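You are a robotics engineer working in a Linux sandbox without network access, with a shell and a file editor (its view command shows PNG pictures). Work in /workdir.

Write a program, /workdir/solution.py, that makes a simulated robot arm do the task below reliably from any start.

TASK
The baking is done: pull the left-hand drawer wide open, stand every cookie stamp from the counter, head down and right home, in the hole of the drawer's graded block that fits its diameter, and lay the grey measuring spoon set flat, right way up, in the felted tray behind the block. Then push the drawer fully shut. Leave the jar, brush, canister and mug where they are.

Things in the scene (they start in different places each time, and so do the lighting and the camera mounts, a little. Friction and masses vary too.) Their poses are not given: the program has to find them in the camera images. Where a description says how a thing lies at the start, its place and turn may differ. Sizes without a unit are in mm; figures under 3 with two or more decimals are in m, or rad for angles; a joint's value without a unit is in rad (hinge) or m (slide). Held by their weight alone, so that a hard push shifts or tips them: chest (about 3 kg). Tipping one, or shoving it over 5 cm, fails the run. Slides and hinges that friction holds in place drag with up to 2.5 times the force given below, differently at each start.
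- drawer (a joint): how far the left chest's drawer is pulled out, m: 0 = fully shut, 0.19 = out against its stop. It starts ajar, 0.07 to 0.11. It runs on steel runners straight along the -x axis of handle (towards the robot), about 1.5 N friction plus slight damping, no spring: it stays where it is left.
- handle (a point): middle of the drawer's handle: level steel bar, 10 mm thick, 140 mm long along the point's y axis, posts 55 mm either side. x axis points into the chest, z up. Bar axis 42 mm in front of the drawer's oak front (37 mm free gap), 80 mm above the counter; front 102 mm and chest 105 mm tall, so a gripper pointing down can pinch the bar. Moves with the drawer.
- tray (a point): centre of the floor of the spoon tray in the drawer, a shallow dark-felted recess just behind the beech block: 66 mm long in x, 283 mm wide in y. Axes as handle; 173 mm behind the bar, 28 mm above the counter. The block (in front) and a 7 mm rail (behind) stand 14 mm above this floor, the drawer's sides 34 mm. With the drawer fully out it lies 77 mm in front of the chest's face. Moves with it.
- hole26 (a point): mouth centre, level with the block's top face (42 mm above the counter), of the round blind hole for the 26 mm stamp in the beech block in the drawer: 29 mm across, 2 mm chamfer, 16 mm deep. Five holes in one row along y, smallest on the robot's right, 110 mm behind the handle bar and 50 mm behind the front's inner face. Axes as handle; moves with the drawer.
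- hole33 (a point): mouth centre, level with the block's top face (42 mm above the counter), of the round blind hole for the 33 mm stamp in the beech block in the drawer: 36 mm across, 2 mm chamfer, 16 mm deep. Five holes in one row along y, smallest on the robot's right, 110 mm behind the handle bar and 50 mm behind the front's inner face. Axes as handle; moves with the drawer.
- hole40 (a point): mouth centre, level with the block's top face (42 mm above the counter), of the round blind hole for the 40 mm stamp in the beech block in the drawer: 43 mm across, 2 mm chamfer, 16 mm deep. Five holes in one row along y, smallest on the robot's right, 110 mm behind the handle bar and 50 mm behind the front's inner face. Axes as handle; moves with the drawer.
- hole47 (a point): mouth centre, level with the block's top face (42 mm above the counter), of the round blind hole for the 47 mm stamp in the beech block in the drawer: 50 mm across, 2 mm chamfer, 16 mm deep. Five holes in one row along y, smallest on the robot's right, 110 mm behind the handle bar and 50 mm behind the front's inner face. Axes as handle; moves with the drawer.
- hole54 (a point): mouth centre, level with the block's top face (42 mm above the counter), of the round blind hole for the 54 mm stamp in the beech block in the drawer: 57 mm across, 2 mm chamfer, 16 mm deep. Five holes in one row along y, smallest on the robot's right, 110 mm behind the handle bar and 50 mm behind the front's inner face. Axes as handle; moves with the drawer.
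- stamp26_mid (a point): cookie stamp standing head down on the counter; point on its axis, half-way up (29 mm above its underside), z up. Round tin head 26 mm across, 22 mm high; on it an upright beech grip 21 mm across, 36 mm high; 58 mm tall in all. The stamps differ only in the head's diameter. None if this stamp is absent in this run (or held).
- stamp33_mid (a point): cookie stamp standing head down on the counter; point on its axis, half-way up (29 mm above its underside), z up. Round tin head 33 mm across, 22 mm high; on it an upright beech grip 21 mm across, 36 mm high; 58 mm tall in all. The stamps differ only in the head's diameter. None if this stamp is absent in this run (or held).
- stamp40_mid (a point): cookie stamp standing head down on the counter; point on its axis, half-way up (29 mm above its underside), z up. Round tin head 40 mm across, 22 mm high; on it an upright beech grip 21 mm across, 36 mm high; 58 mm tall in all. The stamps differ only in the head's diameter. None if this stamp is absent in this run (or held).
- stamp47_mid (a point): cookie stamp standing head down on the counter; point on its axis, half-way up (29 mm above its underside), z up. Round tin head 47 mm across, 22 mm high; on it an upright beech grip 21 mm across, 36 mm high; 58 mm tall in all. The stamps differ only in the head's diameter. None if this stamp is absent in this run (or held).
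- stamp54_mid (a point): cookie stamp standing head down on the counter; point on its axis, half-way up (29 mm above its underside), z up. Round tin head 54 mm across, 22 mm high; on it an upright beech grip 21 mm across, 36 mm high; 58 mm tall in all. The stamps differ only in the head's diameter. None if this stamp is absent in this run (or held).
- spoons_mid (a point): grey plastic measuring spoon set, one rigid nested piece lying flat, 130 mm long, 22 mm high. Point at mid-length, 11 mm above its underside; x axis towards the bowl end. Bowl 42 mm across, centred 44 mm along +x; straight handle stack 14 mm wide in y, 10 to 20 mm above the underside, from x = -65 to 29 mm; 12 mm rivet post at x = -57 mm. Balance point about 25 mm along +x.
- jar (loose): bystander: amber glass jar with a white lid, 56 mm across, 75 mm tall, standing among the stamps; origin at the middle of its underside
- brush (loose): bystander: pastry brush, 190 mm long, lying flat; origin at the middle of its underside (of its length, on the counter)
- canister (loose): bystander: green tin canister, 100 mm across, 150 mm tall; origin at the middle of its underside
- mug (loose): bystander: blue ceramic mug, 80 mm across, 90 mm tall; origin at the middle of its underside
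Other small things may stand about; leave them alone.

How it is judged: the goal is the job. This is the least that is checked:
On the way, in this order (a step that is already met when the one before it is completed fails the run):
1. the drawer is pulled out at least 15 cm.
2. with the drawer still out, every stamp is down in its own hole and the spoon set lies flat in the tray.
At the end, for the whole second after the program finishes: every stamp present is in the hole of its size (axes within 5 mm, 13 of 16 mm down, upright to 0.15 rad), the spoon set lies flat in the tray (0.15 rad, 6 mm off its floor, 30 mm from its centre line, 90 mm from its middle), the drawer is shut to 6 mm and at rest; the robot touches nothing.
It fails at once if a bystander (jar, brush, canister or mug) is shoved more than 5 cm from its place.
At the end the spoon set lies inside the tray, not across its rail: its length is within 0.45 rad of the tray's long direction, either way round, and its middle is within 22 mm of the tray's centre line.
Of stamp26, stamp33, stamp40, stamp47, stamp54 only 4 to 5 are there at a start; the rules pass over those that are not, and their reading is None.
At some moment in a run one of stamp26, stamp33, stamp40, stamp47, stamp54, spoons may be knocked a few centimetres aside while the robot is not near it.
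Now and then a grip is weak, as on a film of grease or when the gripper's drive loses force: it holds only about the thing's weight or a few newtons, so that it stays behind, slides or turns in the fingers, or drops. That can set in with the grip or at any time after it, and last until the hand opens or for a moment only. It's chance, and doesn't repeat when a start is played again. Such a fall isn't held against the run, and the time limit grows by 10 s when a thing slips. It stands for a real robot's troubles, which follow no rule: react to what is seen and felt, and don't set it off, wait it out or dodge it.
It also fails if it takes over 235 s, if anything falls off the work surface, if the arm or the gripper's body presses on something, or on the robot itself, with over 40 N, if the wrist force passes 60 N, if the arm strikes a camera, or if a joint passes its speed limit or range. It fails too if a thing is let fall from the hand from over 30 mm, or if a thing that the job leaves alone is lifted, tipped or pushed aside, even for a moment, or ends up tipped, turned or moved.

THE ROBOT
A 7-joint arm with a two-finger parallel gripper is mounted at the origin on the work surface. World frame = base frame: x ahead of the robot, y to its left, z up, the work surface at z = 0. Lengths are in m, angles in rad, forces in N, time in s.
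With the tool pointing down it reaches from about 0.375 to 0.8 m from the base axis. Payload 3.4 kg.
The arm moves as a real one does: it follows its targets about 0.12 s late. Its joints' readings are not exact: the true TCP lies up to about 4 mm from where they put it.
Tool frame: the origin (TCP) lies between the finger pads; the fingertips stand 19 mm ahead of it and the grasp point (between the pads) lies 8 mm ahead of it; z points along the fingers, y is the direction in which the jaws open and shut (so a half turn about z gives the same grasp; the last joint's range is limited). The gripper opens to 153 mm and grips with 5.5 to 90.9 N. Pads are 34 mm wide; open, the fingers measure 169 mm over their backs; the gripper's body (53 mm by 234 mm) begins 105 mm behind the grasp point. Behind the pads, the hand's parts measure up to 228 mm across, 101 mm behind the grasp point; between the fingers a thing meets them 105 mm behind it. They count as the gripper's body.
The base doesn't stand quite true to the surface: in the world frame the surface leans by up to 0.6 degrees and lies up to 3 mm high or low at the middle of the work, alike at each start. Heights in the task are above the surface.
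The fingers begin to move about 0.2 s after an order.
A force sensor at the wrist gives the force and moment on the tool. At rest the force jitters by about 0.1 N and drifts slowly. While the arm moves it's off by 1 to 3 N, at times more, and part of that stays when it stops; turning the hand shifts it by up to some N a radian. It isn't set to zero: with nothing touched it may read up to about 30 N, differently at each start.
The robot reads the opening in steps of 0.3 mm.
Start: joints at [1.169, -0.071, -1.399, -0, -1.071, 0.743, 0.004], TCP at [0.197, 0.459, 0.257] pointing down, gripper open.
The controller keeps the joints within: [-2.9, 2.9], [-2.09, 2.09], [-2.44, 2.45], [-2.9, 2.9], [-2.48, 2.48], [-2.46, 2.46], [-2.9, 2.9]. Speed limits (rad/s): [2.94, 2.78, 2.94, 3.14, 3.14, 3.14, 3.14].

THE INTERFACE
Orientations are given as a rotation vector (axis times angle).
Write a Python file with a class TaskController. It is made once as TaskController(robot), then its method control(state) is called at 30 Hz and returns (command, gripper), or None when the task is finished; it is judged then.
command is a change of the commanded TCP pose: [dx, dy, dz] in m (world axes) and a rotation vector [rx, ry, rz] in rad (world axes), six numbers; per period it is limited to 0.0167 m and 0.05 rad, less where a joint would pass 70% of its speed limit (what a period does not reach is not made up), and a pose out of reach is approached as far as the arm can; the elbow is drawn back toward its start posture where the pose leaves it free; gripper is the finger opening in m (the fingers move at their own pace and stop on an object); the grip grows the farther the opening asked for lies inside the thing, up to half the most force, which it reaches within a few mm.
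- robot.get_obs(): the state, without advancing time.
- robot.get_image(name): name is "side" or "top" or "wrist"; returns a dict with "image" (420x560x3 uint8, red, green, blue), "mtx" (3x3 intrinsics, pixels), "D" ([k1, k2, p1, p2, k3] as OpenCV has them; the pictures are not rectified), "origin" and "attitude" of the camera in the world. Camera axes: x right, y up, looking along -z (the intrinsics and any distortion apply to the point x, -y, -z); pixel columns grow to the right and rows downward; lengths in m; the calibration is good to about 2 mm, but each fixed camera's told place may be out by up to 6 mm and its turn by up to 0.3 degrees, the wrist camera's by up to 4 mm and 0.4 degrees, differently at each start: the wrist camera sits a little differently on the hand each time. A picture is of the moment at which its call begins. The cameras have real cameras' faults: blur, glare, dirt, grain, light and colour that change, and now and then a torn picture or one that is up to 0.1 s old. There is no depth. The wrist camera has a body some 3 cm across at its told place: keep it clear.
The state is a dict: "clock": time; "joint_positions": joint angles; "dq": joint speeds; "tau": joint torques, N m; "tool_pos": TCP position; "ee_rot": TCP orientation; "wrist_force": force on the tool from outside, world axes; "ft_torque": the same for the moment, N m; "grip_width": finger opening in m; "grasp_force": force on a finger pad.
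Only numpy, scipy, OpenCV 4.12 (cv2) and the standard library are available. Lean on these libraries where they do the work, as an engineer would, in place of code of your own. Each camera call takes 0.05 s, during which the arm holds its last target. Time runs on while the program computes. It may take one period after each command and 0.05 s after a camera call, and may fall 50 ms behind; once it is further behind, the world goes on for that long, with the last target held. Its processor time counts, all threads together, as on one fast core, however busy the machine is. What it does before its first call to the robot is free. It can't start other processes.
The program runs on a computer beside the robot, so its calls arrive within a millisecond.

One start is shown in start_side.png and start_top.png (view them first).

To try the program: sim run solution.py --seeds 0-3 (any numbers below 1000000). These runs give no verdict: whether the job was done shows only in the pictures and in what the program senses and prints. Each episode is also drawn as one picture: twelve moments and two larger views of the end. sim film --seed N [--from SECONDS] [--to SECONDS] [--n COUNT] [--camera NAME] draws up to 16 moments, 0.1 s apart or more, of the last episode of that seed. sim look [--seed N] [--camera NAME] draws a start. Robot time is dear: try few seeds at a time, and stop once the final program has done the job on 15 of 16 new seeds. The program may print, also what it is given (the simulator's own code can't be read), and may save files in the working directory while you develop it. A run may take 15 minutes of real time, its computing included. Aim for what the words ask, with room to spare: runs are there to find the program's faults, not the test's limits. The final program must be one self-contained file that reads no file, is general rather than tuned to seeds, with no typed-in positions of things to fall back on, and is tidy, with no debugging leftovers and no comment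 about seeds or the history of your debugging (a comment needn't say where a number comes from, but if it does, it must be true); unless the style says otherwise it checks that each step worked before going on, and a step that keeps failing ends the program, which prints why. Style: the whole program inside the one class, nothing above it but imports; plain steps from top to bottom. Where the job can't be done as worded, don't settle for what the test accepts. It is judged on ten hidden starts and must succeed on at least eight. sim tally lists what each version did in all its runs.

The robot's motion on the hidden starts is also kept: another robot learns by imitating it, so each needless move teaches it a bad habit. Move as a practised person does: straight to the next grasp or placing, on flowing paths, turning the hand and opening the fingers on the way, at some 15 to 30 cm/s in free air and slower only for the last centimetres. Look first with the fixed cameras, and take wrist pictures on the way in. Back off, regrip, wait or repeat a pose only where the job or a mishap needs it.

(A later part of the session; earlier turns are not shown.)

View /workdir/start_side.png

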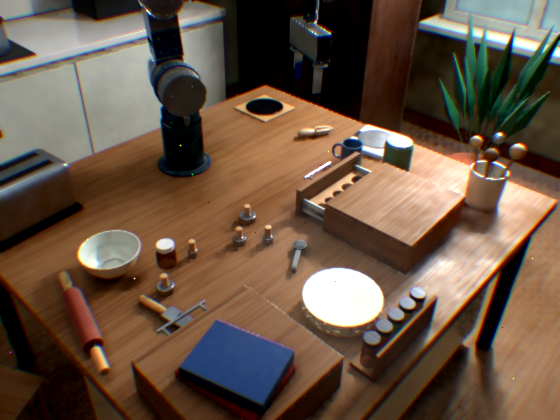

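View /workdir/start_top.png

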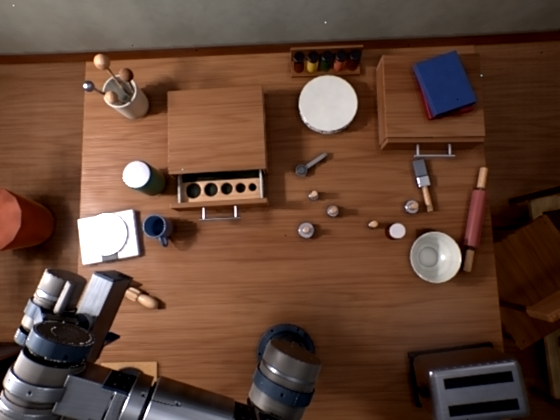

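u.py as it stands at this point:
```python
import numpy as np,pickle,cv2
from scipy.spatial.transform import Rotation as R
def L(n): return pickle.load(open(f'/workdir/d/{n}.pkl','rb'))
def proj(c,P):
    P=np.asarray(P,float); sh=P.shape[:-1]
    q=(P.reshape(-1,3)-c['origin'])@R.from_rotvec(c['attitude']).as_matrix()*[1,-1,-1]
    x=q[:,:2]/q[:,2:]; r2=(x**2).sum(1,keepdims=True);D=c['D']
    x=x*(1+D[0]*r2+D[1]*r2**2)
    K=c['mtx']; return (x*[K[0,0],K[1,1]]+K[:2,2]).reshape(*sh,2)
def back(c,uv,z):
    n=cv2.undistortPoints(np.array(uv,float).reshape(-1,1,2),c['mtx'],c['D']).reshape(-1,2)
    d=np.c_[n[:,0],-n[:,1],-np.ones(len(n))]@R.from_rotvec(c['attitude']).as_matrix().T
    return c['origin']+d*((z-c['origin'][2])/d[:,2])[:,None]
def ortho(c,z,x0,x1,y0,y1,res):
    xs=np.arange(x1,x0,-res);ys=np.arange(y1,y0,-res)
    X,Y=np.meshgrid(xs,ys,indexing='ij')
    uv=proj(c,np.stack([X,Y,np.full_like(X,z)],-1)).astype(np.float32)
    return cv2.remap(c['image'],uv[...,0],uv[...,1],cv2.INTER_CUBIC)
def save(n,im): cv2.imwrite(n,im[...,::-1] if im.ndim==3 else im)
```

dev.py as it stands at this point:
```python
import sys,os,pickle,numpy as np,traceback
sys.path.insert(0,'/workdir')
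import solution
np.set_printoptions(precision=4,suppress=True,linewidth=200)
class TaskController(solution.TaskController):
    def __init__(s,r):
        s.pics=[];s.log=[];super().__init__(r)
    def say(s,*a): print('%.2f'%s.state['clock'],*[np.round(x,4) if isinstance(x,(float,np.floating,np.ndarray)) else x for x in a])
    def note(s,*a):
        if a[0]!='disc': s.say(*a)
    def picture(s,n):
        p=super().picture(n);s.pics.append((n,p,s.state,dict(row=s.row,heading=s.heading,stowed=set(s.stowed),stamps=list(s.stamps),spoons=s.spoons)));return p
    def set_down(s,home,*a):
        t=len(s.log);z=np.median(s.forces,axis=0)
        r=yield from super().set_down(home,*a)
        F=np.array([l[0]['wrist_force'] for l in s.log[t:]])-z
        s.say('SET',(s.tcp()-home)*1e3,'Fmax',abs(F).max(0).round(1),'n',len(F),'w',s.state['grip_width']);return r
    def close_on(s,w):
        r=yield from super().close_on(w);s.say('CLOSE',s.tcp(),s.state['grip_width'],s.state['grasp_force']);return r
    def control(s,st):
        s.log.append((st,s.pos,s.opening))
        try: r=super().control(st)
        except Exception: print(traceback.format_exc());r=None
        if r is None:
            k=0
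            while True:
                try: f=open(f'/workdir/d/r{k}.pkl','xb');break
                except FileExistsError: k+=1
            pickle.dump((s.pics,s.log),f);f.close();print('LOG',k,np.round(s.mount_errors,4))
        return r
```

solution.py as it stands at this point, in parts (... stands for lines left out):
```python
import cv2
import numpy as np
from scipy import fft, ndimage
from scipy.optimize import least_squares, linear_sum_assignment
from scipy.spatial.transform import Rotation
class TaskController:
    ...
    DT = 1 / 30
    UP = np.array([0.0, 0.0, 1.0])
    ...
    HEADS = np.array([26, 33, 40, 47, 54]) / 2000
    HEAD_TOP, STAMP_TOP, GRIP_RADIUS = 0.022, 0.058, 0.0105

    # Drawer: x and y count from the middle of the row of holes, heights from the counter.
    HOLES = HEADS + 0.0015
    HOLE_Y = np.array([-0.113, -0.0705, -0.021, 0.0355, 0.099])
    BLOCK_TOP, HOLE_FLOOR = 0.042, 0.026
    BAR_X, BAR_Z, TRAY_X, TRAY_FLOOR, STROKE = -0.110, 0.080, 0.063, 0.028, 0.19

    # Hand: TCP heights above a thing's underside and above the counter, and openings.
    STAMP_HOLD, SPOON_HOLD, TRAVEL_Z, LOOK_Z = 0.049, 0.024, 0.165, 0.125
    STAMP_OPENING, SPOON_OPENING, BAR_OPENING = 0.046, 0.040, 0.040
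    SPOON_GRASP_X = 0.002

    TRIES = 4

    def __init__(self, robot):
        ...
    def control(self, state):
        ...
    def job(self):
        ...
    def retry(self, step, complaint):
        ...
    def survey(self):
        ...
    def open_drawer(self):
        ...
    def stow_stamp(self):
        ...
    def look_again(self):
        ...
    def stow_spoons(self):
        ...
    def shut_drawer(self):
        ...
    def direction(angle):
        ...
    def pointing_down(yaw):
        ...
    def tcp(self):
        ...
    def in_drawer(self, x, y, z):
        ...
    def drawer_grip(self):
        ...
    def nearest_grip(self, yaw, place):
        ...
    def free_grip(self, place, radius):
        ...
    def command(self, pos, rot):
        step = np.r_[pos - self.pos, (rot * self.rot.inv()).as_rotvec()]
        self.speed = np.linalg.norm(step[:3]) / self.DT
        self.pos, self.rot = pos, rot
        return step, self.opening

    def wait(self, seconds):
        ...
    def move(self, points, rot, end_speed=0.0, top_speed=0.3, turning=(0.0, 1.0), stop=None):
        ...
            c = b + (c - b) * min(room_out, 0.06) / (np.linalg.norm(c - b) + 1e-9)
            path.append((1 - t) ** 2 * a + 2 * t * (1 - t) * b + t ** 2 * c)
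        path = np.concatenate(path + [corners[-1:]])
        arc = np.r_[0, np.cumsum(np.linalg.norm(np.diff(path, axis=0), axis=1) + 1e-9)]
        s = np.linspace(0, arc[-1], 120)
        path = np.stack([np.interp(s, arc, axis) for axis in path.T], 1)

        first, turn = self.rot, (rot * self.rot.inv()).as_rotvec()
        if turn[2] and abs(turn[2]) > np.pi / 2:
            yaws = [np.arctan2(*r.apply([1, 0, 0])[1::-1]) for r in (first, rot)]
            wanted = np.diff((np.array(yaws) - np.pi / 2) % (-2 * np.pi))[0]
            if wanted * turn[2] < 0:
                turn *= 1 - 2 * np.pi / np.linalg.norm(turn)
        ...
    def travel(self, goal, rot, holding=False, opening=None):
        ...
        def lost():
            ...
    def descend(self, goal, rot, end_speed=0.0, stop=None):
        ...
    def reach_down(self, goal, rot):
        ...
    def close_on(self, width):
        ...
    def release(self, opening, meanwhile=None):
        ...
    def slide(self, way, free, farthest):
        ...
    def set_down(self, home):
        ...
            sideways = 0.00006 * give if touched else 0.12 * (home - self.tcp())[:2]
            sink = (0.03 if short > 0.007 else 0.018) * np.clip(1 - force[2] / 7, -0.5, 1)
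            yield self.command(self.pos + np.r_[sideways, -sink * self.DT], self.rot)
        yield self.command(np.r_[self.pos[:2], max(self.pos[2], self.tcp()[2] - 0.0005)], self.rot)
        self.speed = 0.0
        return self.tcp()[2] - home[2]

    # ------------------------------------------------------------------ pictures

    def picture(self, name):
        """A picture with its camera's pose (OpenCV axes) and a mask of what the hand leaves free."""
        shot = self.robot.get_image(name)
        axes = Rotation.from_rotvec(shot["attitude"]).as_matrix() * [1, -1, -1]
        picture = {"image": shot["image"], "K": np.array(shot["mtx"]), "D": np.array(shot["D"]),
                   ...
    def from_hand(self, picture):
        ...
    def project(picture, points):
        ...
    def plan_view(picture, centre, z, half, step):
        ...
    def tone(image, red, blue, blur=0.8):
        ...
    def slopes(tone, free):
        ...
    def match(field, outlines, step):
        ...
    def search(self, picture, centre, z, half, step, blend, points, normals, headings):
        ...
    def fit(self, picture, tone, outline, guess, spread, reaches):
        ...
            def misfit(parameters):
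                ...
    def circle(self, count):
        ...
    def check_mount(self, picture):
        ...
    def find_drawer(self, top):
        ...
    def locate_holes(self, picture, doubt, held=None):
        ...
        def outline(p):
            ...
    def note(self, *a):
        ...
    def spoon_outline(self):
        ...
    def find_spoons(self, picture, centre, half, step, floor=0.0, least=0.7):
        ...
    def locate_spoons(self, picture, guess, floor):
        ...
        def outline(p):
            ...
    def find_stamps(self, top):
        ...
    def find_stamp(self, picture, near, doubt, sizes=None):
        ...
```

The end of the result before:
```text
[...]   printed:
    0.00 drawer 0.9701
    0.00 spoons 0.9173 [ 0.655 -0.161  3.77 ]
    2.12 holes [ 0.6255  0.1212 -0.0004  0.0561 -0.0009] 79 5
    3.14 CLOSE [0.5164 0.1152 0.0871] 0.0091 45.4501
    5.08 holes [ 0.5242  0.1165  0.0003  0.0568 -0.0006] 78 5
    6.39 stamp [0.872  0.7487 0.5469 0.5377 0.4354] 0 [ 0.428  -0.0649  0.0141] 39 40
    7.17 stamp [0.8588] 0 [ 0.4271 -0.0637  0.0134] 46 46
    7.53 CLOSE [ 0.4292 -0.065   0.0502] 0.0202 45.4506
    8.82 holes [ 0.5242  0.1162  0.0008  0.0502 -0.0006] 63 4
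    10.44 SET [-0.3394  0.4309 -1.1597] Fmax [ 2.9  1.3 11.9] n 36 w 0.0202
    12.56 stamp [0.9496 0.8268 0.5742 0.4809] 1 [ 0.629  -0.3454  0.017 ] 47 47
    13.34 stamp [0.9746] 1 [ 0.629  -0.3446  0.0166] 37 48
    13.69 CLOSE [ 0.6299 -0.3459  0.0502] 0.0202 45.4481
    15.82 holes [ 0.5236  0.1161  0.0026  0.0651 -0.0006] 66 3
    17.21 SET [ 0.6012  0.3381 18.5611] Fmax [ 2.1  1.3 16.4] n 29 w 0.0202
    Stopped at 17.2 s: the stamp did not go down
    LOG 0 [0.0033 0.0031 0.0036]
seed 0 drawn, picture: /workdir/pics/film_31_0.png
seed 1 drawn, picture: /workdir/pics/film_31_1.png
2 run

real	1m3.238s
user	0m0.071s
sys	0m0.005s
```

```bash
cd /workdir; cat > v.py <<'E'
from u import *
import sys
np.set_printoptions(precision=2,suppress=True,linewidth=200)
k=sys.argv[1];t0=float(sys.argv[2]);t1=float(sys.argv[3]);every=int(sys.argv[4]) if len(sys.argv)>4 else 0
P,log=L('r'+k)
I=[]
for n,p,st,_ in P:
    if t0<=st['clock']<=t1:
        im=p['image'].copy();cv2.putText(im,'%.1f'%st['clock'],(5,410),0,.7,(255,0,0),2)
        cv2.drawContours(im,cv2.findContours(p['free'],0,1)[0],-1,(0,255,0),1);I.append(im)
if I:
    I+=[I[0]*0]*(-len(I)%3);save('m.png',np.vstack([np.hstack(I[i:i+3]) for i in range(0,len(I),3)]))
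if every:
  L_=[l for l in log if t0<=l[0]['clock']<=t1];f0=L_[0][0]['wrist_force'];m0=L_[0][0]['ft_torque']
  for st,p,o in L_[::every]: print('%.2f'%st['clock'],st['tool_pos']*1e3,p*1e3,st['wrist_force']-f0,(st['ft_torque']-m0)*100,'%.1f %.1f'%(st['grip_width']*1e3,st['grasp_force']))
E
python3 v.py 1 24.5 27 1;python3 v.py 0 15.5 18 2; python3 v.py 1 17 27
```

View /workdir/m.png

```text
24.52 [440.69  54.55 178.1 ] [435.76  86.68 174.84] [0. 0. 0.] [0. 0. 0.] 20.2 45.4
24.56 [439.37  64.48 178.08] [434.57  96.58 174.24] [0.77 2.2  0.6 ] [-0.38 -1.94 -0.05] 20.2 45.4
24.59 [437.9   74.38 177.96] [433.41 106.1  172.98] [0.97 2.69 0.5 ] [0.06 2.32 0.11] 20.2 45.4
24.62 [436.54  84.27 177.74] [432.38 114.67 171.08] [ 0.89  2.74 -0.32] [-0.55  2.3   0.  ] 20.2 45.4
24.66 [435.39  94.06 177.28] [431.48 122.12 168.45] [-0.18  4.01 -0.34] [ 2.55  3.42 -0.17] 20.2 45.4
24.69 [434.51 103.56 176.43] [430.74 128.23 165.07] [-0.6   3.97 -1.16] [7.14 3.39 0.19] 20.2 45.4
24.73 [433.83 112.46 175.03] [430.18 132.86 161.12] [-1.95  3.7  -0.7 ] [11.03  3.37  0.15] 20.2 45.4
24.76 [433.34 120.51 173.08] [429.8  135.99 156.93] [-0.65  3.25 -1.56] [14.92  2.67  0.01] 20.2 45.4
24.79 [432.94 127.4  170.43] [429.59 137.77 152.98] [-1.07  2.99 -0.31] [18.04  1.33 -0.65] 20.2 45.4
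24.82 [432.52 132.87 167.08] [429.47 138.72 149.57] [ 0.24  4.6  -2.49] [19.17  0.91 -0.18] 20.2 45.4
24.86 [432.   136.74 163.14] [429.44 138.96 147.28] [ 1.48  4.89 -1.37] [21.12  0.43  0.21] 20.2 45.4
24.89 [431.31 139.03 158.78] [429.41 139.19 145.  ] [ 1.    4.66 -2.03] [18.23 -1.44  0.5 ] 20.2 45.4
24.98 [428.73 139.69 148.58] [429.57 139.27 142.37] [ 0.36  2.06 -3.23] [-0.98 -1.   -0.32] 20.2 45.4
25.01 [427.78 139.13 145.76] [429.74 139.35 138.92] [-0.66  1.03 -2.8 ] [-4.    7.66 -0.36] 20.2 45.4
25.04 [427.68 138.74 143.66] [429.9  139.43 134.64] [-0.35  1.65 -2.8 ] [-4.79  9.69 -0.14] 20.2 45.4
25.07 [428.53 138.65 141.78] [430.04 139.49 129.52] [ 0.59  2.26 -1.47] [-2.59  6.1   0.15] 20.2 45.4
25.11 [429.97 138.8  139.61] [430.15 139.55 123.77] [ 0.7   2.23 -1.32] [-1.6  -1.26 -1.13] 20.2 45.4
25.14 [431.45 139.03 136.67] [430.22 139.58 118.15] [0.55 1.48 0.35] [-0.71 -3.42  0.25] 20.2 45.4
25.18 [432.58 139.26 132.74] [430.26 139.6  113.3 ] [0.68 1.55 0.02] [-0.63 -6.27 -0.78] 20.2 45.4
25.21 [433.02 139.37 127.78] [430.28 139.61 109.27] [2.4  1.4  0.46] [ 1.6  -8.4  -0.41] 20.2 45.4
25.24 [432.68 139.26 122.14] [430.29 139.62 106.08] [ 2.54  0.22 -0.57] [ 0.44 -8.41 -0.6 ] 20.2 45.4
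25.27 [431.65 138.92 116.29] [430.3  139.62 103.71] [ 1.14  1.6  -0.97] [ 1.02 -5.   -0.15] 20.2 45.4
25.31 [430.27 138.47 110.76] [430.3  139.62 102.17] [ 0.67  1.94 -2.08] [ 0.04 -1.73 -0.48] 20.2 45.4
25.34 [428.9  138.05 106.02] [430.3  139.75 101.17] [-1.11  1.58 -2.99] [-1.67  1.48 -0.94] 20.2 45.4
25.38 [427.82 137.77 102.37] [430.47 139.94 100.17] [-0.31  1.84 -2.78] [-3.55  1.29 -0.49] 20.2 45.4
25.41 [427.27 137.71  99.92] [430.77 140.17  99.17] [-0.14  2.93 -3.22] [-3.64  3.01 -0.58] 20.2 45.4
25.44 [427.4  137.95  98.54] [431.13 140.39  98.17] [-0.13  2.25 -3.09] [-2.22  5.4  -0.33] 20.2 45.4
25.48 [428.15 138.43  97.97] [431.48 140.59  97.17] [ 0.36  2.21 -2.39] [-3.13  4.44 -0.56] 20.2 45.4
25.51 [429.28 139.05  97.8 ] [431.74 140.74  96.17] [ 0.86  1.58 -1.78] [-0.5   0.44 -0.72] 20.2 45.4
25.54 [430.47 139.69  97.7 ] [431.86 140.8   95.17] [ 1.05  2.09 -1.8 ] [ 0.34 -1.94 -0.09] 20.2 45.4
25.57 [431.54 140.25  97.52] [431.84 140.79  94.17] [ 1.54  2.   -1.74] [ 0.38 -4.11  0.03] 20.2 45.4
25.61 [432.37 140.68  97.15] [431.69 140.72  93.17] [ 1.42  2.1  -1.62] [ 1.68 -4.06 -0.24] 20.2 45.4
25.64 [432.91 140.97  96.59] [431.44 140.59  92.17] [ 0.62  2.56 -1.54] [ 1.33 -3.28  0.48] 20.2 45.4
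25.68 [433.23 141.15  95.91] [431.13 140.43  91.17] [ 0.64  2.58 -1.21] [ 1.28 -3.99  0.02] 20.2 45.4
25.71 [433.28 141.21  95.05] [430.78 140.24  90.17] [-0.24  2.41  5.34] [-0.31 10.08  0.65] 20.2 45.4
25.74 [433.05 141.13  94.27] [430.42 140.05  89.5 ] [-1.37  2.39 15.1 ] [ 3.2  20.52  0.5 ] 20.2 45.4
25.77 [432.79 141.06  93.37] [430.09 139.87  90.  ] [-1.24  3.54  9.35] [25.57 29.55  1.29] 20.2 45.4
25.81 [432.44 140.95  92.45] [430.07 139.87  90.5 ] [-0.44  3.7   8.46] [44.94  5.59  1.85] 20.2 45.4
25.84 [432.12 140.84  91.72] [430.07 139.88  90.81] [0.98 3.42 6.57] [ 37.85 -24.16   1.6 ] 20.2 45.4
25.88 [431.8  140.72  91.32] [430.07 139.88  90.93] [1.24 3.04 5.65] [ 21.21 -38.7    0.3 ] 20.2 45.4
25.91 [431.62 140.66  91.26] [430.07 139.88  90.84] [1.49 2.82 6.41] [ 15.34 -45.17   0.65] 20.2 45.4
25.94 [431.68 140.67  91.47] [430.07 139.88  90.74] [1.17 2.46 8.57] [ 10.26 -30.    -0.56] 20.2 45.4
25.98 [431.79 140.71  91.7 ] [430.07 139.88  90.85] [-0.12  2.37 10.68] [ 5.23 -8.63 -0.36] 20.2 45.4
26.01 [431.9  140.75  91.89] [430.07 139.88  91.27] [-0.52  2.13 10.41] [1.04 8.45 0.28] 20.2 45.4
26.04 [431.95 140.76  92.01] [430.07 139.88  91.77] [-0.5   2.05 10.  ] [-0.71 10.87  0.51] 20.2 45.4
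26.07 [431.98 140.77  92.13] [430.07 139.88  92.26] [-0.01  2.09  9.29] [-2.37  2.27 -0.04] 20.2 45.4
26.11 [432.02 140.77  92.31] [430.07 139.88  92.68] [0.43 1.87 8.96] [-4.59 -3.62 -0.33] 20.2 45.4
26.14 [432.08 140.77  92.6 ] [430.07 139.88  93.03] [0.8  1.82 8.09] [ -5.31 -11.64  -0.68] 20.2 45.4
26.18 [432.18 140.77  92.98] [430.07 139.88  93.28] [0.58 2.   8.42] [ -6.11 -15.59  -1.33] 20.2 45.4
26.21 [432.32 140.78  93.43] [430.07 139.88  93.5 ] [0.43 1.51 8.6 ] [ -8.48 -17.08  -0.92] 20.2 45.4
26.24 [432.46 140.79  93.88] [430.07 139.88  93.76] [0.15 1.64 9.56] [-12.06 -17.64  -1.1 ] 20.2 45.4
26.27 [432.59 140.8   94.3 ] [430.07 139.88  93.76] [0.29 1.67 9.25] [-14.13 -20.09  -1.38] 20.2 45.4
15.53 [544.42 -17.18 177.82] [535.93  13.27 172.79] [0. 0. 0.] [0. 0. 0.] 20.2 45.4
15.59 [539.94   1.78 177.17] [532.01  28.36 168.21] [-0.41 -0.52 -0.74] [ 4.23  2.   -1.78] 20.2 45.4
15.66 [536.1   19.2  174.82] [529.38  38.53 160.95] [-0.38  1.22 -0.64] [11.9   2.87 -0.58] 20.2 45.4
15.72 [532.99  33.02 169.83] [528.18  43.12 152.82] [ 0.62  0.92 -0.98] [17.62 -0.58 -0.93] 20.2 45.4
15.79 [530.15  41.57 162.04] [527.9   44.21 147.18] [ 0.76  1.26 -1.32] [17.92  2.16  0.13] 20.2 45.4
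15.91 [526.74  44.79 147.94] [527.93  44.4  142.46] [ 0.93 -1.11 -2.45] [-0.66  0.42  0.02] 20.2 45.4
15.97 [526.33  44.08 143.56] [528.07  44.41 134.86] [ 0.08 -1.92 -0.93] [-2.2   7.75 -0.89] 20.2 45.4
16.04 [528.85  43.58 139.89] [528.19  44.43 124.05] [ 0.99 -1.62 -0.54] [-2.1  -2.4  -1.15] 20.2 45.4
16.11 [531.23  43.45 133.15] [528.24  44.43 113.48] [ 0.44 -2.38 -0.25] [-1.17 -7.99 -0.86] 20.2 45.4
16.18 [530.95  43.41 122.46] [528.25  44.43 106.18] [0.2  0.35 0.06] [-0.58 -8.78 -1.42] 20.2 45.4
16.24 [528.2   43.18 110.83] [528.25  44.43 102.24] [ 1.07  0.81 -2.5 ] [ 0.13 -2.1   0.34] 20.2 45.4
16.31 [525.54  42.96 102.23] [528.45  44.75 100.24] [ 0.93 -0.25 -2.58] [-1.27  3.88 -0.36] 20.2 45.4
16.38 [525.07  43.2   98.31] [529.17  45.1   98.24] [ 0.24 -1.66 -1.74] [-2.65  4.4  -0.9 ] 20.2 45.4
16.44 [527.05  43.88  97.62] [529.84  45.36  96.24] [ 0.67 -0.9  -0.92] [-0.76 -0.67 -0.73] 20.2 45.4
16.51 [529.49  44.64  97.5 ] [529.97  45.44  94.24] [ 0.51 -1.6  -1.1 ] [-0.73 -4.12 -0.15] 20.2 45.4
16.57 [531.06  45.2   96.69] [529.56  45.35  92.24] [ 1.15 -0.76 -0.95] [ 0.49 -3.31 -0.49] 20.2 45.4
16.64 [531.5   45.46  95.18] [528.85  45.15  90.24] [ 1.51 -1.13 -0.33] [ 0.77 -4.6  -1.3 ] 20.2 45.4
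16.71 [531.    45.52  93.44] [528.09  44.9   89.41] [-0.51 -0.98  9.45] [ 4.23 22.15 -0.39] 20.2 45.5
16.77 [530.32  45.46  91.65] [527.47  44.64  90.39] [ 1.84 -1.29  7.53] [  3.55 -32.4   -0.06] 20.2 45.5
16.84 [529.74  45.41  90.93] [527.01  44.4   90.78] [ 2.49 -1.07  6.67] [  2.61 -54.22  -1.07] 20.2 45.5
16.91 [529.64  45.41  91.49] [526.67  44.17  90.83] [ 2.52 -1.15  8.95] [  7.39 -52.98  -0.65] 20.2 45.5
16.98 [529.87  45.38  92.42] [526.32  43.93  91.49] [ 1.79 -0.68 10.34] [ 18.19 -48.28  -0.58] 20.2 45.5
17.04 [530.01  45.29  93.2 ] [525.92  43.71  92.48] [ 2.43 -0.32  9.48] [ 26.76 -57.45   0.64] 20.2 45.5
17.11 [529.87  45.12  93.94] [525.51  43.51  93.29] [ 2.64 -0.15  8.97] [ 21.66 -60.54  -0.04] 20.2 45.5
17.18 [529.57  44.92  94.67] [525.52  43.51  93.94] [ 2.64 -0.15  2.07] [  9.31 -29.65  -0.48] 20.2 45.5
```

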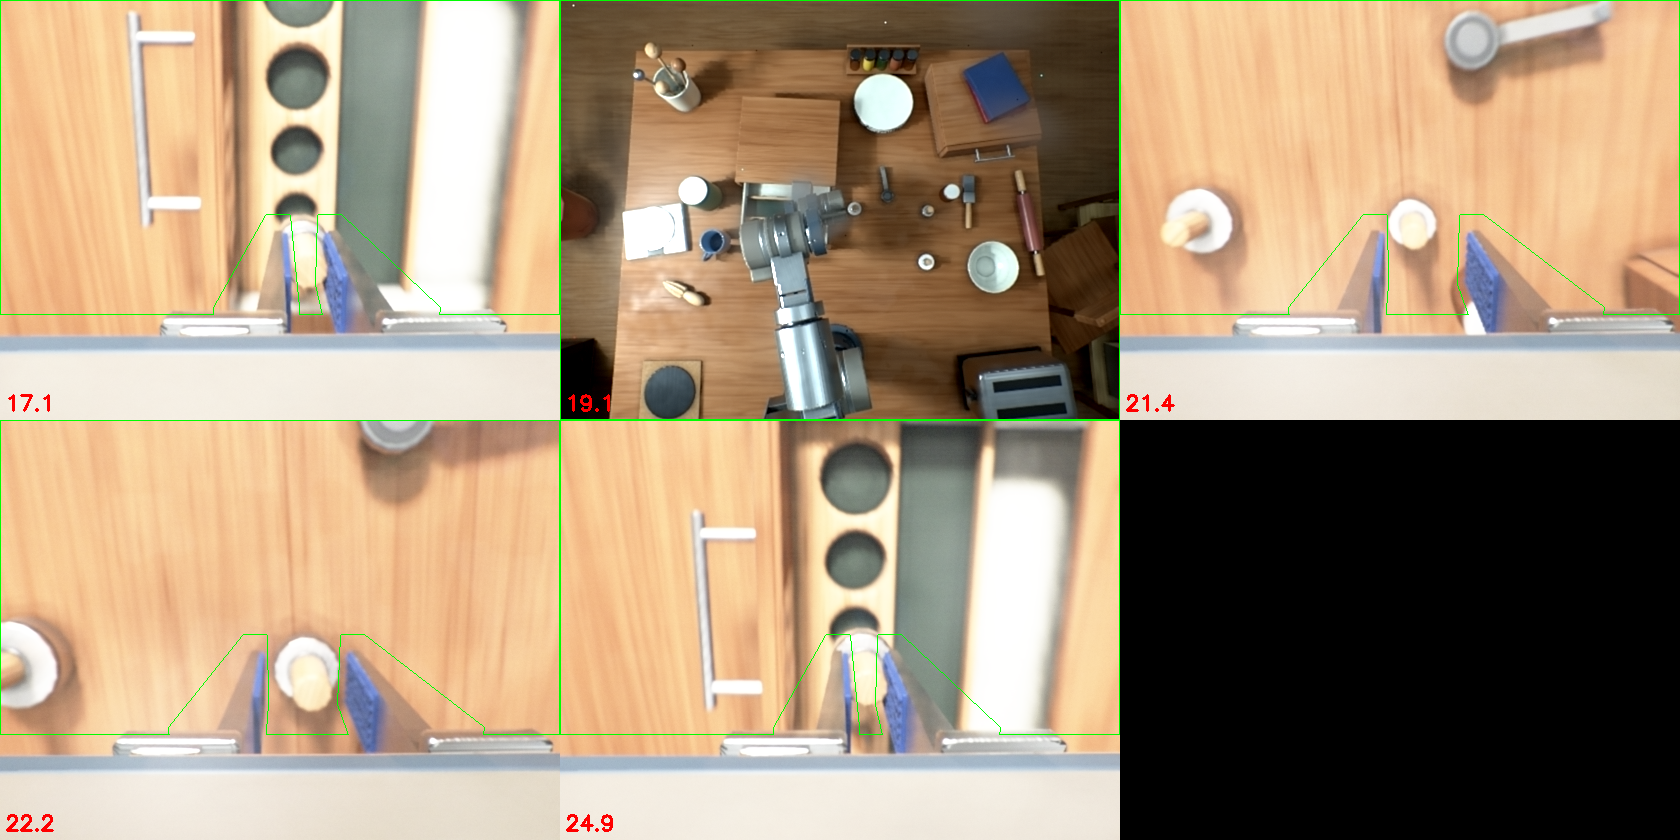

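```bash
cd /workdir; cat > t9.py <<'E'
from u import *
from scipy import signal,optimize
for k in (0,1):
  P,log=L(f'r{k}')
  t=np.array([l[0]['clock'] for l in log]);p=np.array([l[0]['tool_pos'] for l in log]);c=np.array([l[1] for l in log])
  T=np.arange(0,t[-1],.005)
  C=c[np.minimum(np.searchsorted(t,T,'right'),len(t)-1)];Pp=np.stack([np.interp(T,t,a) for a in p.T],1)
  e=Pp[24:]-signal.lfilter(np.ones(7)/7,1,C-C[0],axis=0)[:-24]-C[0]
  f,S=signal.welch(e,200,nperseg=1024,axis=0)
  for i in range(3,28): print('%.2f'%f[i],(np.sqrt(S[i])*1e3).round(2),end=' | ')
  print()
  img=np.full((600,1800,3),255,np.uint8)
  for a in range(3):
    cv2.line(img,(0,100+200*a),(1800,100+200*a),(200,200,200))
    cv2.polylines(img,[np.c_[T[24:]*100,100+200*a-e[:,a]*12000].astype(np.int32)],False,(255,0,0))
    cv2.polylines(img,[np.c_[T*100,100+200*a-np.gradient(Pp[:,a],T)*200].astype(np.int32)],False,(0,150,0))
  if k==0: save('m.png',img)
E
python3 t9.py
```

View /workdir/m.png

```text
0.59 [1.64 0.92 1.8 ] | 0.78 [1.17 0.51 0.96] | 0.98 [1.03 0.51 0.97] | 1.17 [1.09 0.33 1.01] | 1.37 [1.27 0.5  1.01] | 1.56 [0.93 0.57 0.66] | 1.76 [1.14 0.42 0.69] | 1.95 [1.15 0.36 0.65] | 2.15 [0.86 0.32 0.59] | 2.34 [0.62 0.21 0.53] | 2.54 [0.48 0.13 0.46] | 2.73 [0.31 0.08 0.26] | 2.93 [0.37 0.07 0.28] | 3.12 [0.33 0.09 0.29] | 3.32 [0.25 0.09 0.24] | 3.52 [0.16 0.06 0.09] | 3.71 [0.1  0.07 0.1 ] | 3.91 [0.12 0.06 0.09] | 4.10 [0.13 0.04 0.11] | 4.30 [0.07 0.03 0.06] | 4.49 [0.05 0.04 0.08] | 4.69 [0.07 0.03 0.08] | 4.88 [0.05 0.03 0.07] | 5.08 [0.06 0.04 0.06] | 5.27 [0.07 0.03 0.04] | 
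0.59 [1.2  1.14 1.49] | 0.78 [1.06 0.6  1.11] | 0.98 [0.96 0.67 0.88] | 1.17 [1.19 0.57 1.09] | 1.37 [0.99 0.59 0.8 ] | 1.56 [1.   0.58 0.63] | 1.76 [0.87 0.42 0.53] | 1.95 [0.77 0.41 0.45] | 2.15 [0.8  0.37 0.5 ] | 2.34 [0.64 0.29 0.46] | 2.54 [0.54 0.23 0.43] | 2.73 [0.43 0.16 0.34] | 2.93 [0.37 0.13 0.3 ] | 3.12 [0.27 0.12 0.25] | 3.32 [0.24 0.13 0.2 ] | 3.52 [0.17 0.09 0.14] | 3.71 [0.11 0.06 0.08] | 3.91 [0.12 0.07 0.09] | 4.10 [0.11 0.07 0.09] | 4.30 [0.07 0.05 0.07] | 4.49 [0.07 0.04 0.08] | 4.69 [0.06 0.04 0.1 ] | 4.88 [0.05 0.04 0.09] | 5.08 [0.05 0.03 0.06] | 5.27 [0.05 0.03 0.05] |
```

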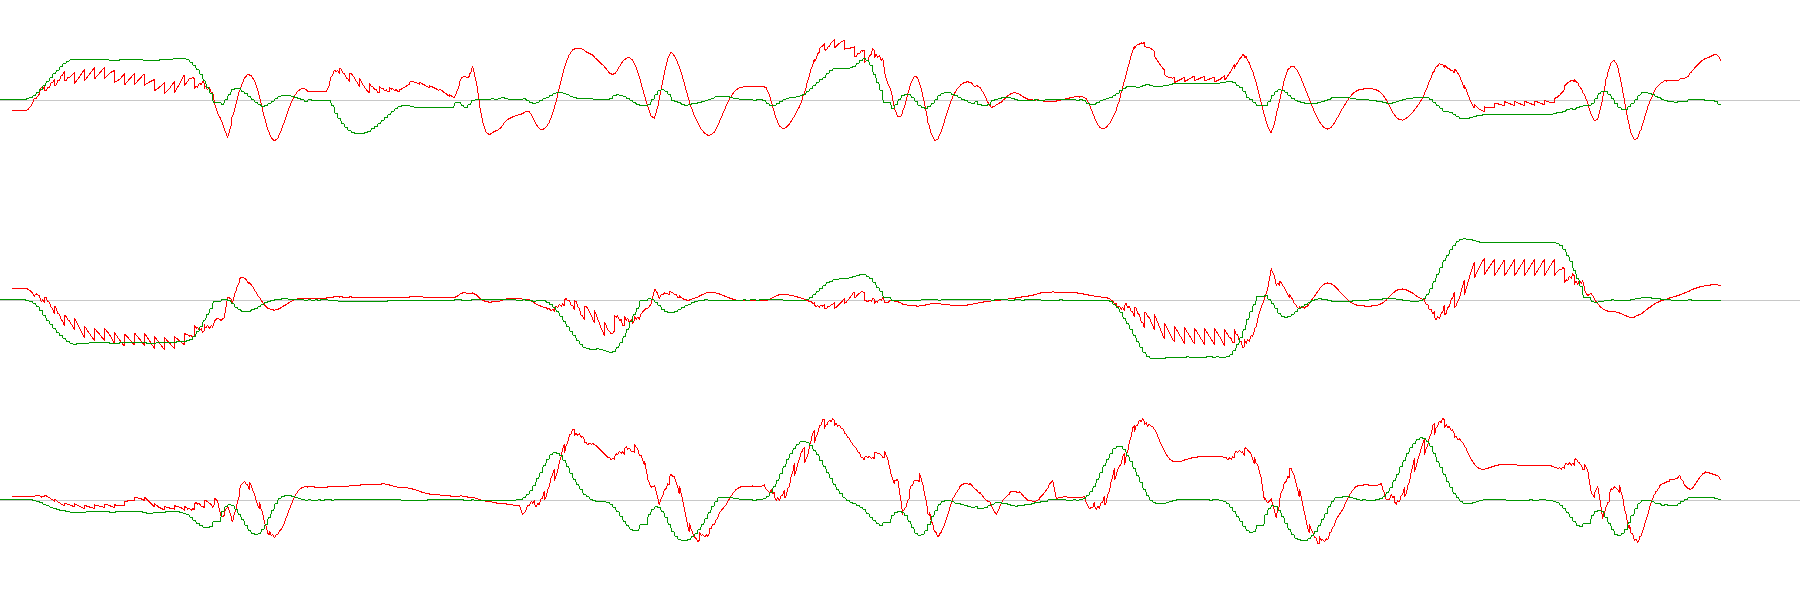

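```bash
cd /workdir; python3 - <<'E'
s=open('solution.py').read()
i=s.index('    # Hand: TCP heights');j=s.index('    # ------------------------------------------------------------------ pictures')
new='''    # Hand: TCP heights above a thing's underside and above the counter, openings, speeds.
    STAMP_HOLD, SPOON_HOLD, TRAVEL_Z = 0.049, 0.024, 0.17
    STAMP_OPENING, SPOON_OPENING, BAR_OPENING = 0.046, 0.040, 0.040
    SPOON_GRASP_X = 0.002
    CRUISE, RISE, SINK, CREEP = 0.30, 0.20, 0.13, 0.028

    TRIES = 4

    class Mishap(Exception):
        """A step went wrong in a way that another try may mend."""

    def __init__(self, robot):
        cv2.setNumThreads(1)
        self.robot = robot
        self.state = robot.get_obs()
        self.rotation = Rotation.from_rotvec(self.state["ee_rot"])
        x_axis = self.rotation.apply([1, 0, 0])
        self.pose = np.r_[self.tcp(), np.arctan2(x_axis[1], x_axis[0]), 0.0]  # x, y, z, yaw, tilt
        self.step = np.zeros(5)
        self.opening = self.state["grip_width"]
        self.forces = []
        self.mount = None          # told pose of the wrist camera in the tool frame
        self.mount_errors = []     # how far the camera misplaces things along the jaws
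        self.row = None            # the drawer: middle of the row of holes, at counter height
        self.heading = 0.0         # the drawer: direction into the chest
        self.stamps = []           # (position, head radius) of the stamps still to be stowed
        self.stowed = set()        # numbers of the holes that are filled
        self.spoons = None         # x, y, heading
        self.jar = None
        self.clutter = None        # points that the fingers keep away from
        self.steps = self.job()

    def control(self, state):
        self.state = state
        self.forces = self.forces[-5:] + [np.array(state["wrist_force"])]
        try:
            return next(self.steps, None)
        except RuntimeError as why:
            print(f"Stopped at {state['clock']:.1f} s: {why}")
            return None

    # ------------------------------------------------------------------ the job

    def job(self):
        self.survey()
        yield from self.retry(self.open_drawer, "the drawer does not open")
        while self.stamps:
            yield from self.retry(self.stow_stamp, "a stamp does not get into its hole")
        yield from self.retry(self.stow_spoons, "the spoon set does not get into the tray")
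        yield from self.retry(self.shut_drawer, "the drawer does not shut")
        print(f"Done: {len(self.stowed)} stamps and the spoon set are in the shut drawer.")

    def retry(self, step, complaint):
        for _ in range(self.TRIES):
            try:
                return (yield from step())
            except self.Mishap as mishap:
                print(f"{self.state['clock']:.1f} s: {mishap}")
                yield from self.brake()
                self.picture("wrist"), self.picture("top"), self.picture("side")
        raise RuntimeError(complaint)

    def survey(self):
        top = self.picture("top")
        self.find_drawer(top)
        self.spoons = self.find_spoons(top, (0.55, -0.17), 0.3, 0.003)
        if self.spoons is None:
            raise RuntimeError("the spoon set is not to be seen")
        self.stamps = self.find_stamps(top)
        self.ajar = self.row.copy()
        self.check_mount(self.picture("wrist"))

    def open_drawer(self):
        def bar():
            return self.at_drawer(self.BAR_X, 0, self.BAR_Z + 0.006)

        def look():
            self.locate_holes(self.picture("wrist"), 0.012)
            return bar()

        self.opening = self.BAR_OPENING
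        yield from self.reach(bar(), look, 0.16, height=0.2)
        yield from self.close_on(0.010, "the handle")
        start, inward = self.tcp(), self.direction(self.heading)
        pulled = (self.ajar - self.row) @ inward
        at_stop = yield from self.slide(-inward, 0.072 - pulled, 0.135 - pulled)
        held = self.state["grip_width"] < 0.014
        self.row = self.row + inward * ((self.tcp() - start) @ inward)
        yield from self.release(self.BAR_OPENING - 0.006)
        self.locate_holes(self.picture("wrist"), 0.006)
        if not (at_stop and held and (self.ajar - self.row) @ inward > 0.07):
            raise self.Mishap("the drawer did not come out to its stop")

    def stow_stamp(self):
        # The smallest stamp first: the empty holes then stay in the wrist camera's view.
        self.stamps.sort(key=lambda stamp: stamp[1])
        place, size = np.r_[self.stamps[0][0][:2], self.row[2]], None
        yaw = self.free_yaw(place, self.stamps[0][1])

        def look_at_stamp():
            nonlocal place, size
            picture = self.picture("wrist")
            self.check_mount(picture)
            place, size = self.find_stamp(picture, place, 0.06) or (None, None)
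            if place is None:
                raise self.Mishap("the stamp is not where it was")
            self.stamps[0] = (place, self.HEADS[size])
            return np.r_[place[:2], self.STAMP_HOLD, yaw, 0]

        # Pick it up, noting where it sits between the pads.
        self.opening = self.STAMP_OPENING
        yield from self.reach(np.r_[place[:2], self.STAMP_HOLD, yaw, 0], look_at_stamp, 0.13)
        self.opening = 0.0
        yield from self.wait(0.1)
        place, _ = self.find_stamp(self.picture("wrist"), place, 0.008, [size]) or (place, size)
        yield from self.close_on(2 * self.GRIP_RADIUS, "the stamp")
        along_pads = (place - self.tcp()) @ self.direction(yaw)
        hold = self.tcp()[2]

        # Carry it over its hole and lower it in.
        def home():
            return self.at_drawer(0, self.HOLE_Y[size] + along_pads, hold + self.HOLE_FLOOR)

        def look_at_holes():
            self.locate_holes(self.picture("wrist"), 0.003, size)
            return home()

        yield from self.carry(home(), 0.025, look_at_holes)
        short = yield from self.set_down(home())
        if short > 0.007:
            raise RuntimeError("the stamp did not go down")
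        self.stowed.add(size)
        self.stamps.pop(0)
        yield from self.release(0.040, self.look_again)
        self.picture("wrist")

    def look_again(self):
        """Follows things that have been knocked aside since the last look."""
        top = self.picture("top")
        if self.stamps:
            fresh = self.find_stamps(top)
            costs = np.array([[np.linalg.norm((a - b)[:2]) + 4 * abs(r - s) for b, s in fresh]
                              for a, r in self.stamps])
            for i, j in zip(*linear_sum_assignment(np.minimum(costs, 0.1))):
                if costs[i, j] < 0.1:
                    self.stamps[i] = (fresh[j][0], self.stamps[i][1])
        else:
            spoons = self.find_spoons(top, self.spoons[:2], 0.14, 0.003)
            if spoons is not None:
                self.spoons = spoons

    def stow_spoons(self):
        def grasp(yaw):
            place = self.spoons[:2] + self.SPOON_GRASP_X * self.direction(self.spoons[2])[:2]
            return np.r_[place, self.SPOON_HOLD, yaw + (self.spoons[2] - yaw + np.pi / 2) % np.pi - np.pi / 2, 0]

        def look():
            spoons = self.locate_spoons(self.picture("wrist"), self.spoons, self.row[2])
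            if spoons is None:
                raise self.Mishap("the spoon set is not where it was")
            self.spoons = spoons
            return grasp(yaw)

        yaw = self.reachable_yaw(self.spoons[2], self.spoons)
        self.opening = self.SPOON_OPENING
        yield from self.reach(grasp(yaw), look, 0.13)
        yield from self.close_on(0.014, "the spoon set")
        self.picture("wrist")
        home = self.at_drawer(self.TRAY_X, 0, self.tcp()[2] + self.TRAY_FLOOR)
        yield from self.carry(home, 0.008)
        yield from self.set_down(home)
        yield from self.release(0.032)
        self.picture("wrist")

    def shut_drawer(self):
        inward = self.direction(self.heading)
        front = self.at_drawer(self.BAR_X - 0.028, 0, self.BAR_Z + 0.006)
        yield from self.reach(front, opening=0.004)
        stopped = yield from self.slide(inward, self.STROKE, self.STROKE + 0.025)
        pushed = (self.tcp() - front[:3]) @ inward
        print("pushed", pushed, stopped)
        clear = self.pose - np.r_[0.025 * inward, 0, 0]
        yield from self.follow([(clear, self.SINK), (self.raised(clear, 0.15), self.RISE)])

    # ------------------------------------------------------------------ poses

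    @staticmethod
    def direction(angle):
        return np.stack([np.cos(angle), np.sin(angle), np.zeros_like(angle)], -1)

    @staticmethod
    def raised(pose, z):
        return np.r_[pose[:2], z, pose[3:]]

    def tcp(self):
        return np.array(self.state["tool_pos"])

    def at_drawer(self, x, y, z):
        """Pose at a point of the drawer: jaws along its travel, camera towards the larger holes."""
        offset = Rotation.from_euler("z", self.heading).apply([x, y, 0])
        return np.r_[(self.row + offset)[:2], z, self.heading - np.pi / 2, 0]

    def reachable_yaw(self, yaw, place):
        """Of the two equal grasps, the one nearer to the drawer's that the last joint can reach."""
        most = min(self.heading, np.arctan2(place[1], place[0]) - 0.5)
        return most - (most - yaw) % np.pi

    def free_yaw(self, place, radius):
        """The grasp of a stamp that turns the hand least while the fingers clear the neighbours."""
        near = self.clutter - place[:2]
        front = [self.at_drawer(x, -0.165, 0)[:2] for x in np.arange(-0.07, 0.2, 0.002)]
        near = np.r_[near[np.linalg.norm(near, axis=1) > radius + 0.012], front - place[:2]]
        near = near[np.linalg.norm(near, axis=1) < 0.07]
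        turns = np.linspace(-np.pi / 2, np.pi / 2, 19)
        costs = []
        for turn in turns:
            local = abs(near @ Rotation.from_euler("z", self.heading + turn).as_matrix()[:2, :2])
            gaps = np.linalg.norm(np.maximum(local - [self.STAMP_OPENING / 2 + 0.012, 0.017], 0), axis=1)
            costs.append(np.maximum(0.012 - gaps, 0).sum() + 0.01 * abs(turn))
        return self.reachable_yaw(self.heading - np.pi / 2 + turns[np.argmin(costs)], place)

    # ------------------------------------------------------------------ moving

    def command(self, pose):
        """One period's order towards a pose, within what the robot accepts."""
        step = pose - self.pose
        self.step = step / max(1, np.linalg.norm(step[:3]) / 0.016, np.linalg.norm(step[3:]) / 0.048)
        self.pose = self.pose + self.step
        before, self.rotation = self.rotation, Rotation.from_euler("ZXY", [self.pose[3], np.pi, self.pose[4]])
        return np.r_[self.step[:3], (self.rotation * before.inv()).as_rotvec()], self.opening

    def wait(self, seconds):
        for _ in range(round(seconds / self.DT)):
            yield self.command(self.pose)

    def brake(self):
        while abs(self.step).max() > 0.0005:
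            yield self.command(self.pose + 0.7 * self.step)

    def follow(self, legs, watch=None):
        """Runs through (pose, speed) legs without stopping between them.

        The path is averaged over one period of the arm's ringing, which also rounds its corners.
        watch() is called every period: it may return a new last pose, or True to hand over.
        """
        poses = np.array([self.pose] + [pose for pose, _ in legs])
        spans = [max(np.linalg.norm(leg[:3]) / speed, np.linalg.norm(leg[3:]) / 1.2, 1e-3)
                 for leg, (_, speed) in zip(np.diff(poses, axis=0), legs)]
        times = np.arange(-0.3, sum(spans) + 0.31, 0.01)
        path = np.stack([np.interp(times, np.r_[0, np.cumsum(spans)], axis) for axis in poses.T], 1)
        for width in (49, 11):
            path = ndimage.uniform_filter1d(path, width, axis=0, mode="nearest")
        times += self.state["clock"] - times[0] - self.DT
        while True:
            now = self.state["clock"]
            yield self.command(np.array([np.interp(now, times, axis) for axis in path.T]))
            if now >= times[-1] and np.allclose(self.pose, path[-1]):
                return
            news = watch() if watch else None
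            if news is True:
                return
            if news is not None:
                share = np.clip((times - now) / np.clip(times[-1] - now, 0.1, 0.55), 0, 1)
                path += np.outer(share ** 2 * (3 - 2 * share), news - path[-1])

    def over(self, goal, height):
        """The legs that rise clear of everything and cross to above the goal."""
        legs = [(self.raised(goal, height), self.CRUISE)]
        if self.pose[2] < height - 0.01:
            legs.insert(0, (self.raised(self.pose, height), self.RISE))
        return legs

    def coming_down(self, goal, z):
        return self.tcp()[2] < z and self.step[2] < 0 and np.linalg.norm((self.tcp() - goal[:3])[:2]) < 0.02

    def reach(self, goal, look=None, look_z=0.13, height=TRAVEL_Z, opening=None):
        """Takes the empty hand to a grasp. look(), called on the way down, gives the exact one."""
        zero = None

        def watch():
            nonlocal zero
            if opening is not None and self.tcp()[2] > 0.12:
                self.opening = opening
            if zero is not None and self.forces[-1][2] - zero[2] > 9:
                raise self.Mishap("the fingers landed on something")
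            if zero is None and self.coming_down(goal, look_z):
                zero = np.median(self.forces, axis=0)
                exact = look() if look else goal
                if np.linalg.norm((exact - goal)[:3]) > 0.02 or abs(exact[3] - goal[3]) > 0.3:
                    raise self.Mishap("the thing has moved")
                return exact
            return None

        yield from self.follow(self.over(goal, height) + [(goal, self.SINK)], watch)

    def carry(self, home, above, look=None):
        """Takes the load to just above its place, arriving slowly. look() gives the exact place."""
        looked = look is None

        def watch():
            nonlocal looked
            if self.state["grip_width"] < 0.008:
                raise self.Mishap("the load slipped out of the fingers")
            if not looked and self.coming_down(home, 0.148):
                looked = True
                return look()
            if self.coming_down(home, 0.15) and self.pose[2] < home[2] + above:
                return True
            return None

        yield from self.follow(self.over(home, self.TRAVEL_Z + 0.01) + [
            (self.raised(home, home[2] + above + 0.008), self.SINK), (home, self.CREEP)], watch)

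    def close_on(self, width, thing):
        """Shuts the fingers and checks that they hold something of about this width."""
        self.opening = 0.0
        for _ in range(30):
            yield from self.wait(self.DT)
            if self.state["grasp_force"] > 20:
                break
        yield from self.wait(self.DT)
        if abs(self.state["grip_width"] - width) > 0.004:
            raise self.Mishap(f"the fingers missed {thing}")

    def release(self, opening, meanwhile=None):
        self.opening = opening
        yield from self.wait(self.DT)
        if meanwhile is not None:
            meanwhile()
        for _ in range(30):
            if self.state["grip_width"] > opening - 0.012:
                break
            yield from self.wait(self.DT)

    def slide(self, way, free, farthest):
        """Moves the drawer, briskly over the free distance, then gently up to a stop. True if it met one."""
        start, zero, speed = self.pose[:3], np.median(self.forces, axis=0), 0.0
        for _ in range(240):
            force = np.mean(self.forces[-2:], axis=0) - zero
            drag, gone = -force @ way, (self.pose[:3] - start) @ way
            if drag > (9.0 if gone > free else 14.0):
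                yield self.command(np.r_[self.tcp(), self.pose[3:]])
                return True
            if gone > farthest:
                break
            speed = min(speed + 0.012, 0.16, np.sqrt(0.035 ** 2 + 0.6 * max(free - gone, 0)))
            sideways = force + drag * way
            give = 0.00005 * (sideways - np.clip(sideways, -3, 3))
            yield self.command(self.pose + np.r_[way * speed * self.DT + give, 0, 0])
        return False

    def set_down(self, home):
        """Lowers the load until it rests, giving way to sideways forces. Returns how far short of home."""
        zero = np.median(self.forces, axis=0)
        resting = 0
        for _ in range(120):
            force = np.mean(self.forces[-2:], axis=0) - zero
            short = self.tcp()[2] - home[2]
            resting = resting + 1 if force[2] > 4 else 0
            if resting > (0 if short < 0.006 else 15) or short < -0.008:
                break
            give = 0.00006 * (force[:2] - np.clip(force[:2], -2, 2))
            sink = (self.CREEP if short > 0.007 else 0.018) * np.clip(1 - force[2] / 10, -0.3, 1)
            yield self.command(self.pose + np.r_[give, -sink * self.DT, 0, 0])
        yield self.command(self.raised(self.pose, max(self.pose[2], self.tcp()[2] - 0.0005)))
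        return self.tcp()[2] - home[2]

'''
s=s[:i]+new+s[j:]
s=s.replace('self.rot.inv()','self.rotation.inv()')
open('solution.py','w').write(s)
E
sed -i 's/s.log.append((st,s.pos,s.opening))/s.log.append((st,s.pose[:3],s.opening))/; s/(s.tcp()-home)\*1e3/(s.tcp()-home[:3])*1e3/; s/def close_on(s,w)/def close_on(s,w,*a)/; s/super().close_on(w)/super().close_on(w,*a)/' dev.py
time sim run dev.py --seeds 0-1
```

```text
seed 0: ran (16.22 s, 0.05 s of it while the program computed)
  peaks (forces smoothed over 0.04 s; joint_speed as a share of its limit): {'wrist_N': 8.6, 'joint_speed': 0.3}
  printed:
    0.00 drawer 0.9626
    0.00 spoons 0.9147 [ 0.589 -0.182  3.25 ]
    1.98 holes [ 0.5318  0.1565 -0.0013 -0.0538 -0.0009] 76 5
    3.17 CLOSE [0.4222 0.1625 0.0863] 0.0091 45.4477
    6.07 holes [ 0.4005  0.1642  0.0016 -0.0523 -0.001 ] 86 5
    6.1 s: the drawer did not come out to its stop
    7.37 holes [ 0.4004  0.1638  0.0021 -0.0499 -0.0013] 94 5
    8.58 CLOSE [0.2908 0.1696 0.0865] 0.0091 45.453
    8.95 holes [ 0.4005  0.1642  0.002  -0.0541 -0.0011] 86 5
    8.9 s: the drawer did not come out to its stop
    10.25 holes [ 0.4006  0.1638  0.002  -0.0498 -0.0013] 95 5
    11.47 CLOSE [0.2911 0.1696 0.0865] 0.0091 45.455
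    11.83 holes [ 0.4007  0.1642  0.002  -0.0542 -0.001 ] 86 5
    11.8 s: the drawer did not come out to its stop
    13.13 holes [ 0.4008  0.1638  0.002  -0.05   -0.0013] 94 5
    14.35 CLOSE [0.2912 0.1696 0.0865] 0.0091 45.455
    14.72 holes [ 0.4008  0.1641  0.002  -0.0544 -0.0011] 86 5
    14.7 s: the drawer did not come out to its stop
    Stopped at 14.7 s: the drawer does not open
    LOG 2 [0.0007]
seed 1: stopped at 15.38 s: the force at the wrist passed 60 N (15.38 s, 0.07 s of it while the program computed)
  peaks (forces smoothed over 0.04 s; joint_speed as a share of its limit): {'wrist_N': 66.87, 'joint_speed': 0.37}
  printed:
    0.00 drawer 0.9701
    0.00 spoons 0.9173 [ 0.655 -0.161  3.77 ]
    2.27 holes [ 0.6253  0.1213  0.0008  0.0596 -0.0009] 79 5
    3.45 CLOSE [0.5159 0.1148 0.0865] 0.0091 45.4512
    6.42 holes [ 0.4881  0.1141  0.0005  0.0601 -0.0006] 76 5
    9.17 stamp [0.9322 0.7229 0.5047 0.4356 0.2979] 0 [ 0.4226 -0.0627  0.013 ] 37 40
    9.3 s: the fingers landed on something
    11.40 stamp [0.5638 0.5005 0.466  0.3494 0.2751] 0 [ 0.3998 -0.0537  0.0131] 15 41
    11.4 s: the thing has moved
    12.90 stamp [0.5451 0.4233 0.3674 0.3017 0.2362] 0 [ 0.4062 -0.0581  0.0128] 18 40
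    13.3 s: the fingers landed on something
    14.97 stamp [0.5258 0.42   0.3507 0.3231 0.2892] 0 [ 0.4061 -0.0478  0.0128] 17 40
seed 0 drawn, picture: /workdir/pics/film_33_0.png
seed 1 drawn, picture: /workdir/pics/film_33_1.png
2 run

real	0m48.184s
user	0m0.045s
sys	0m0.013s
```

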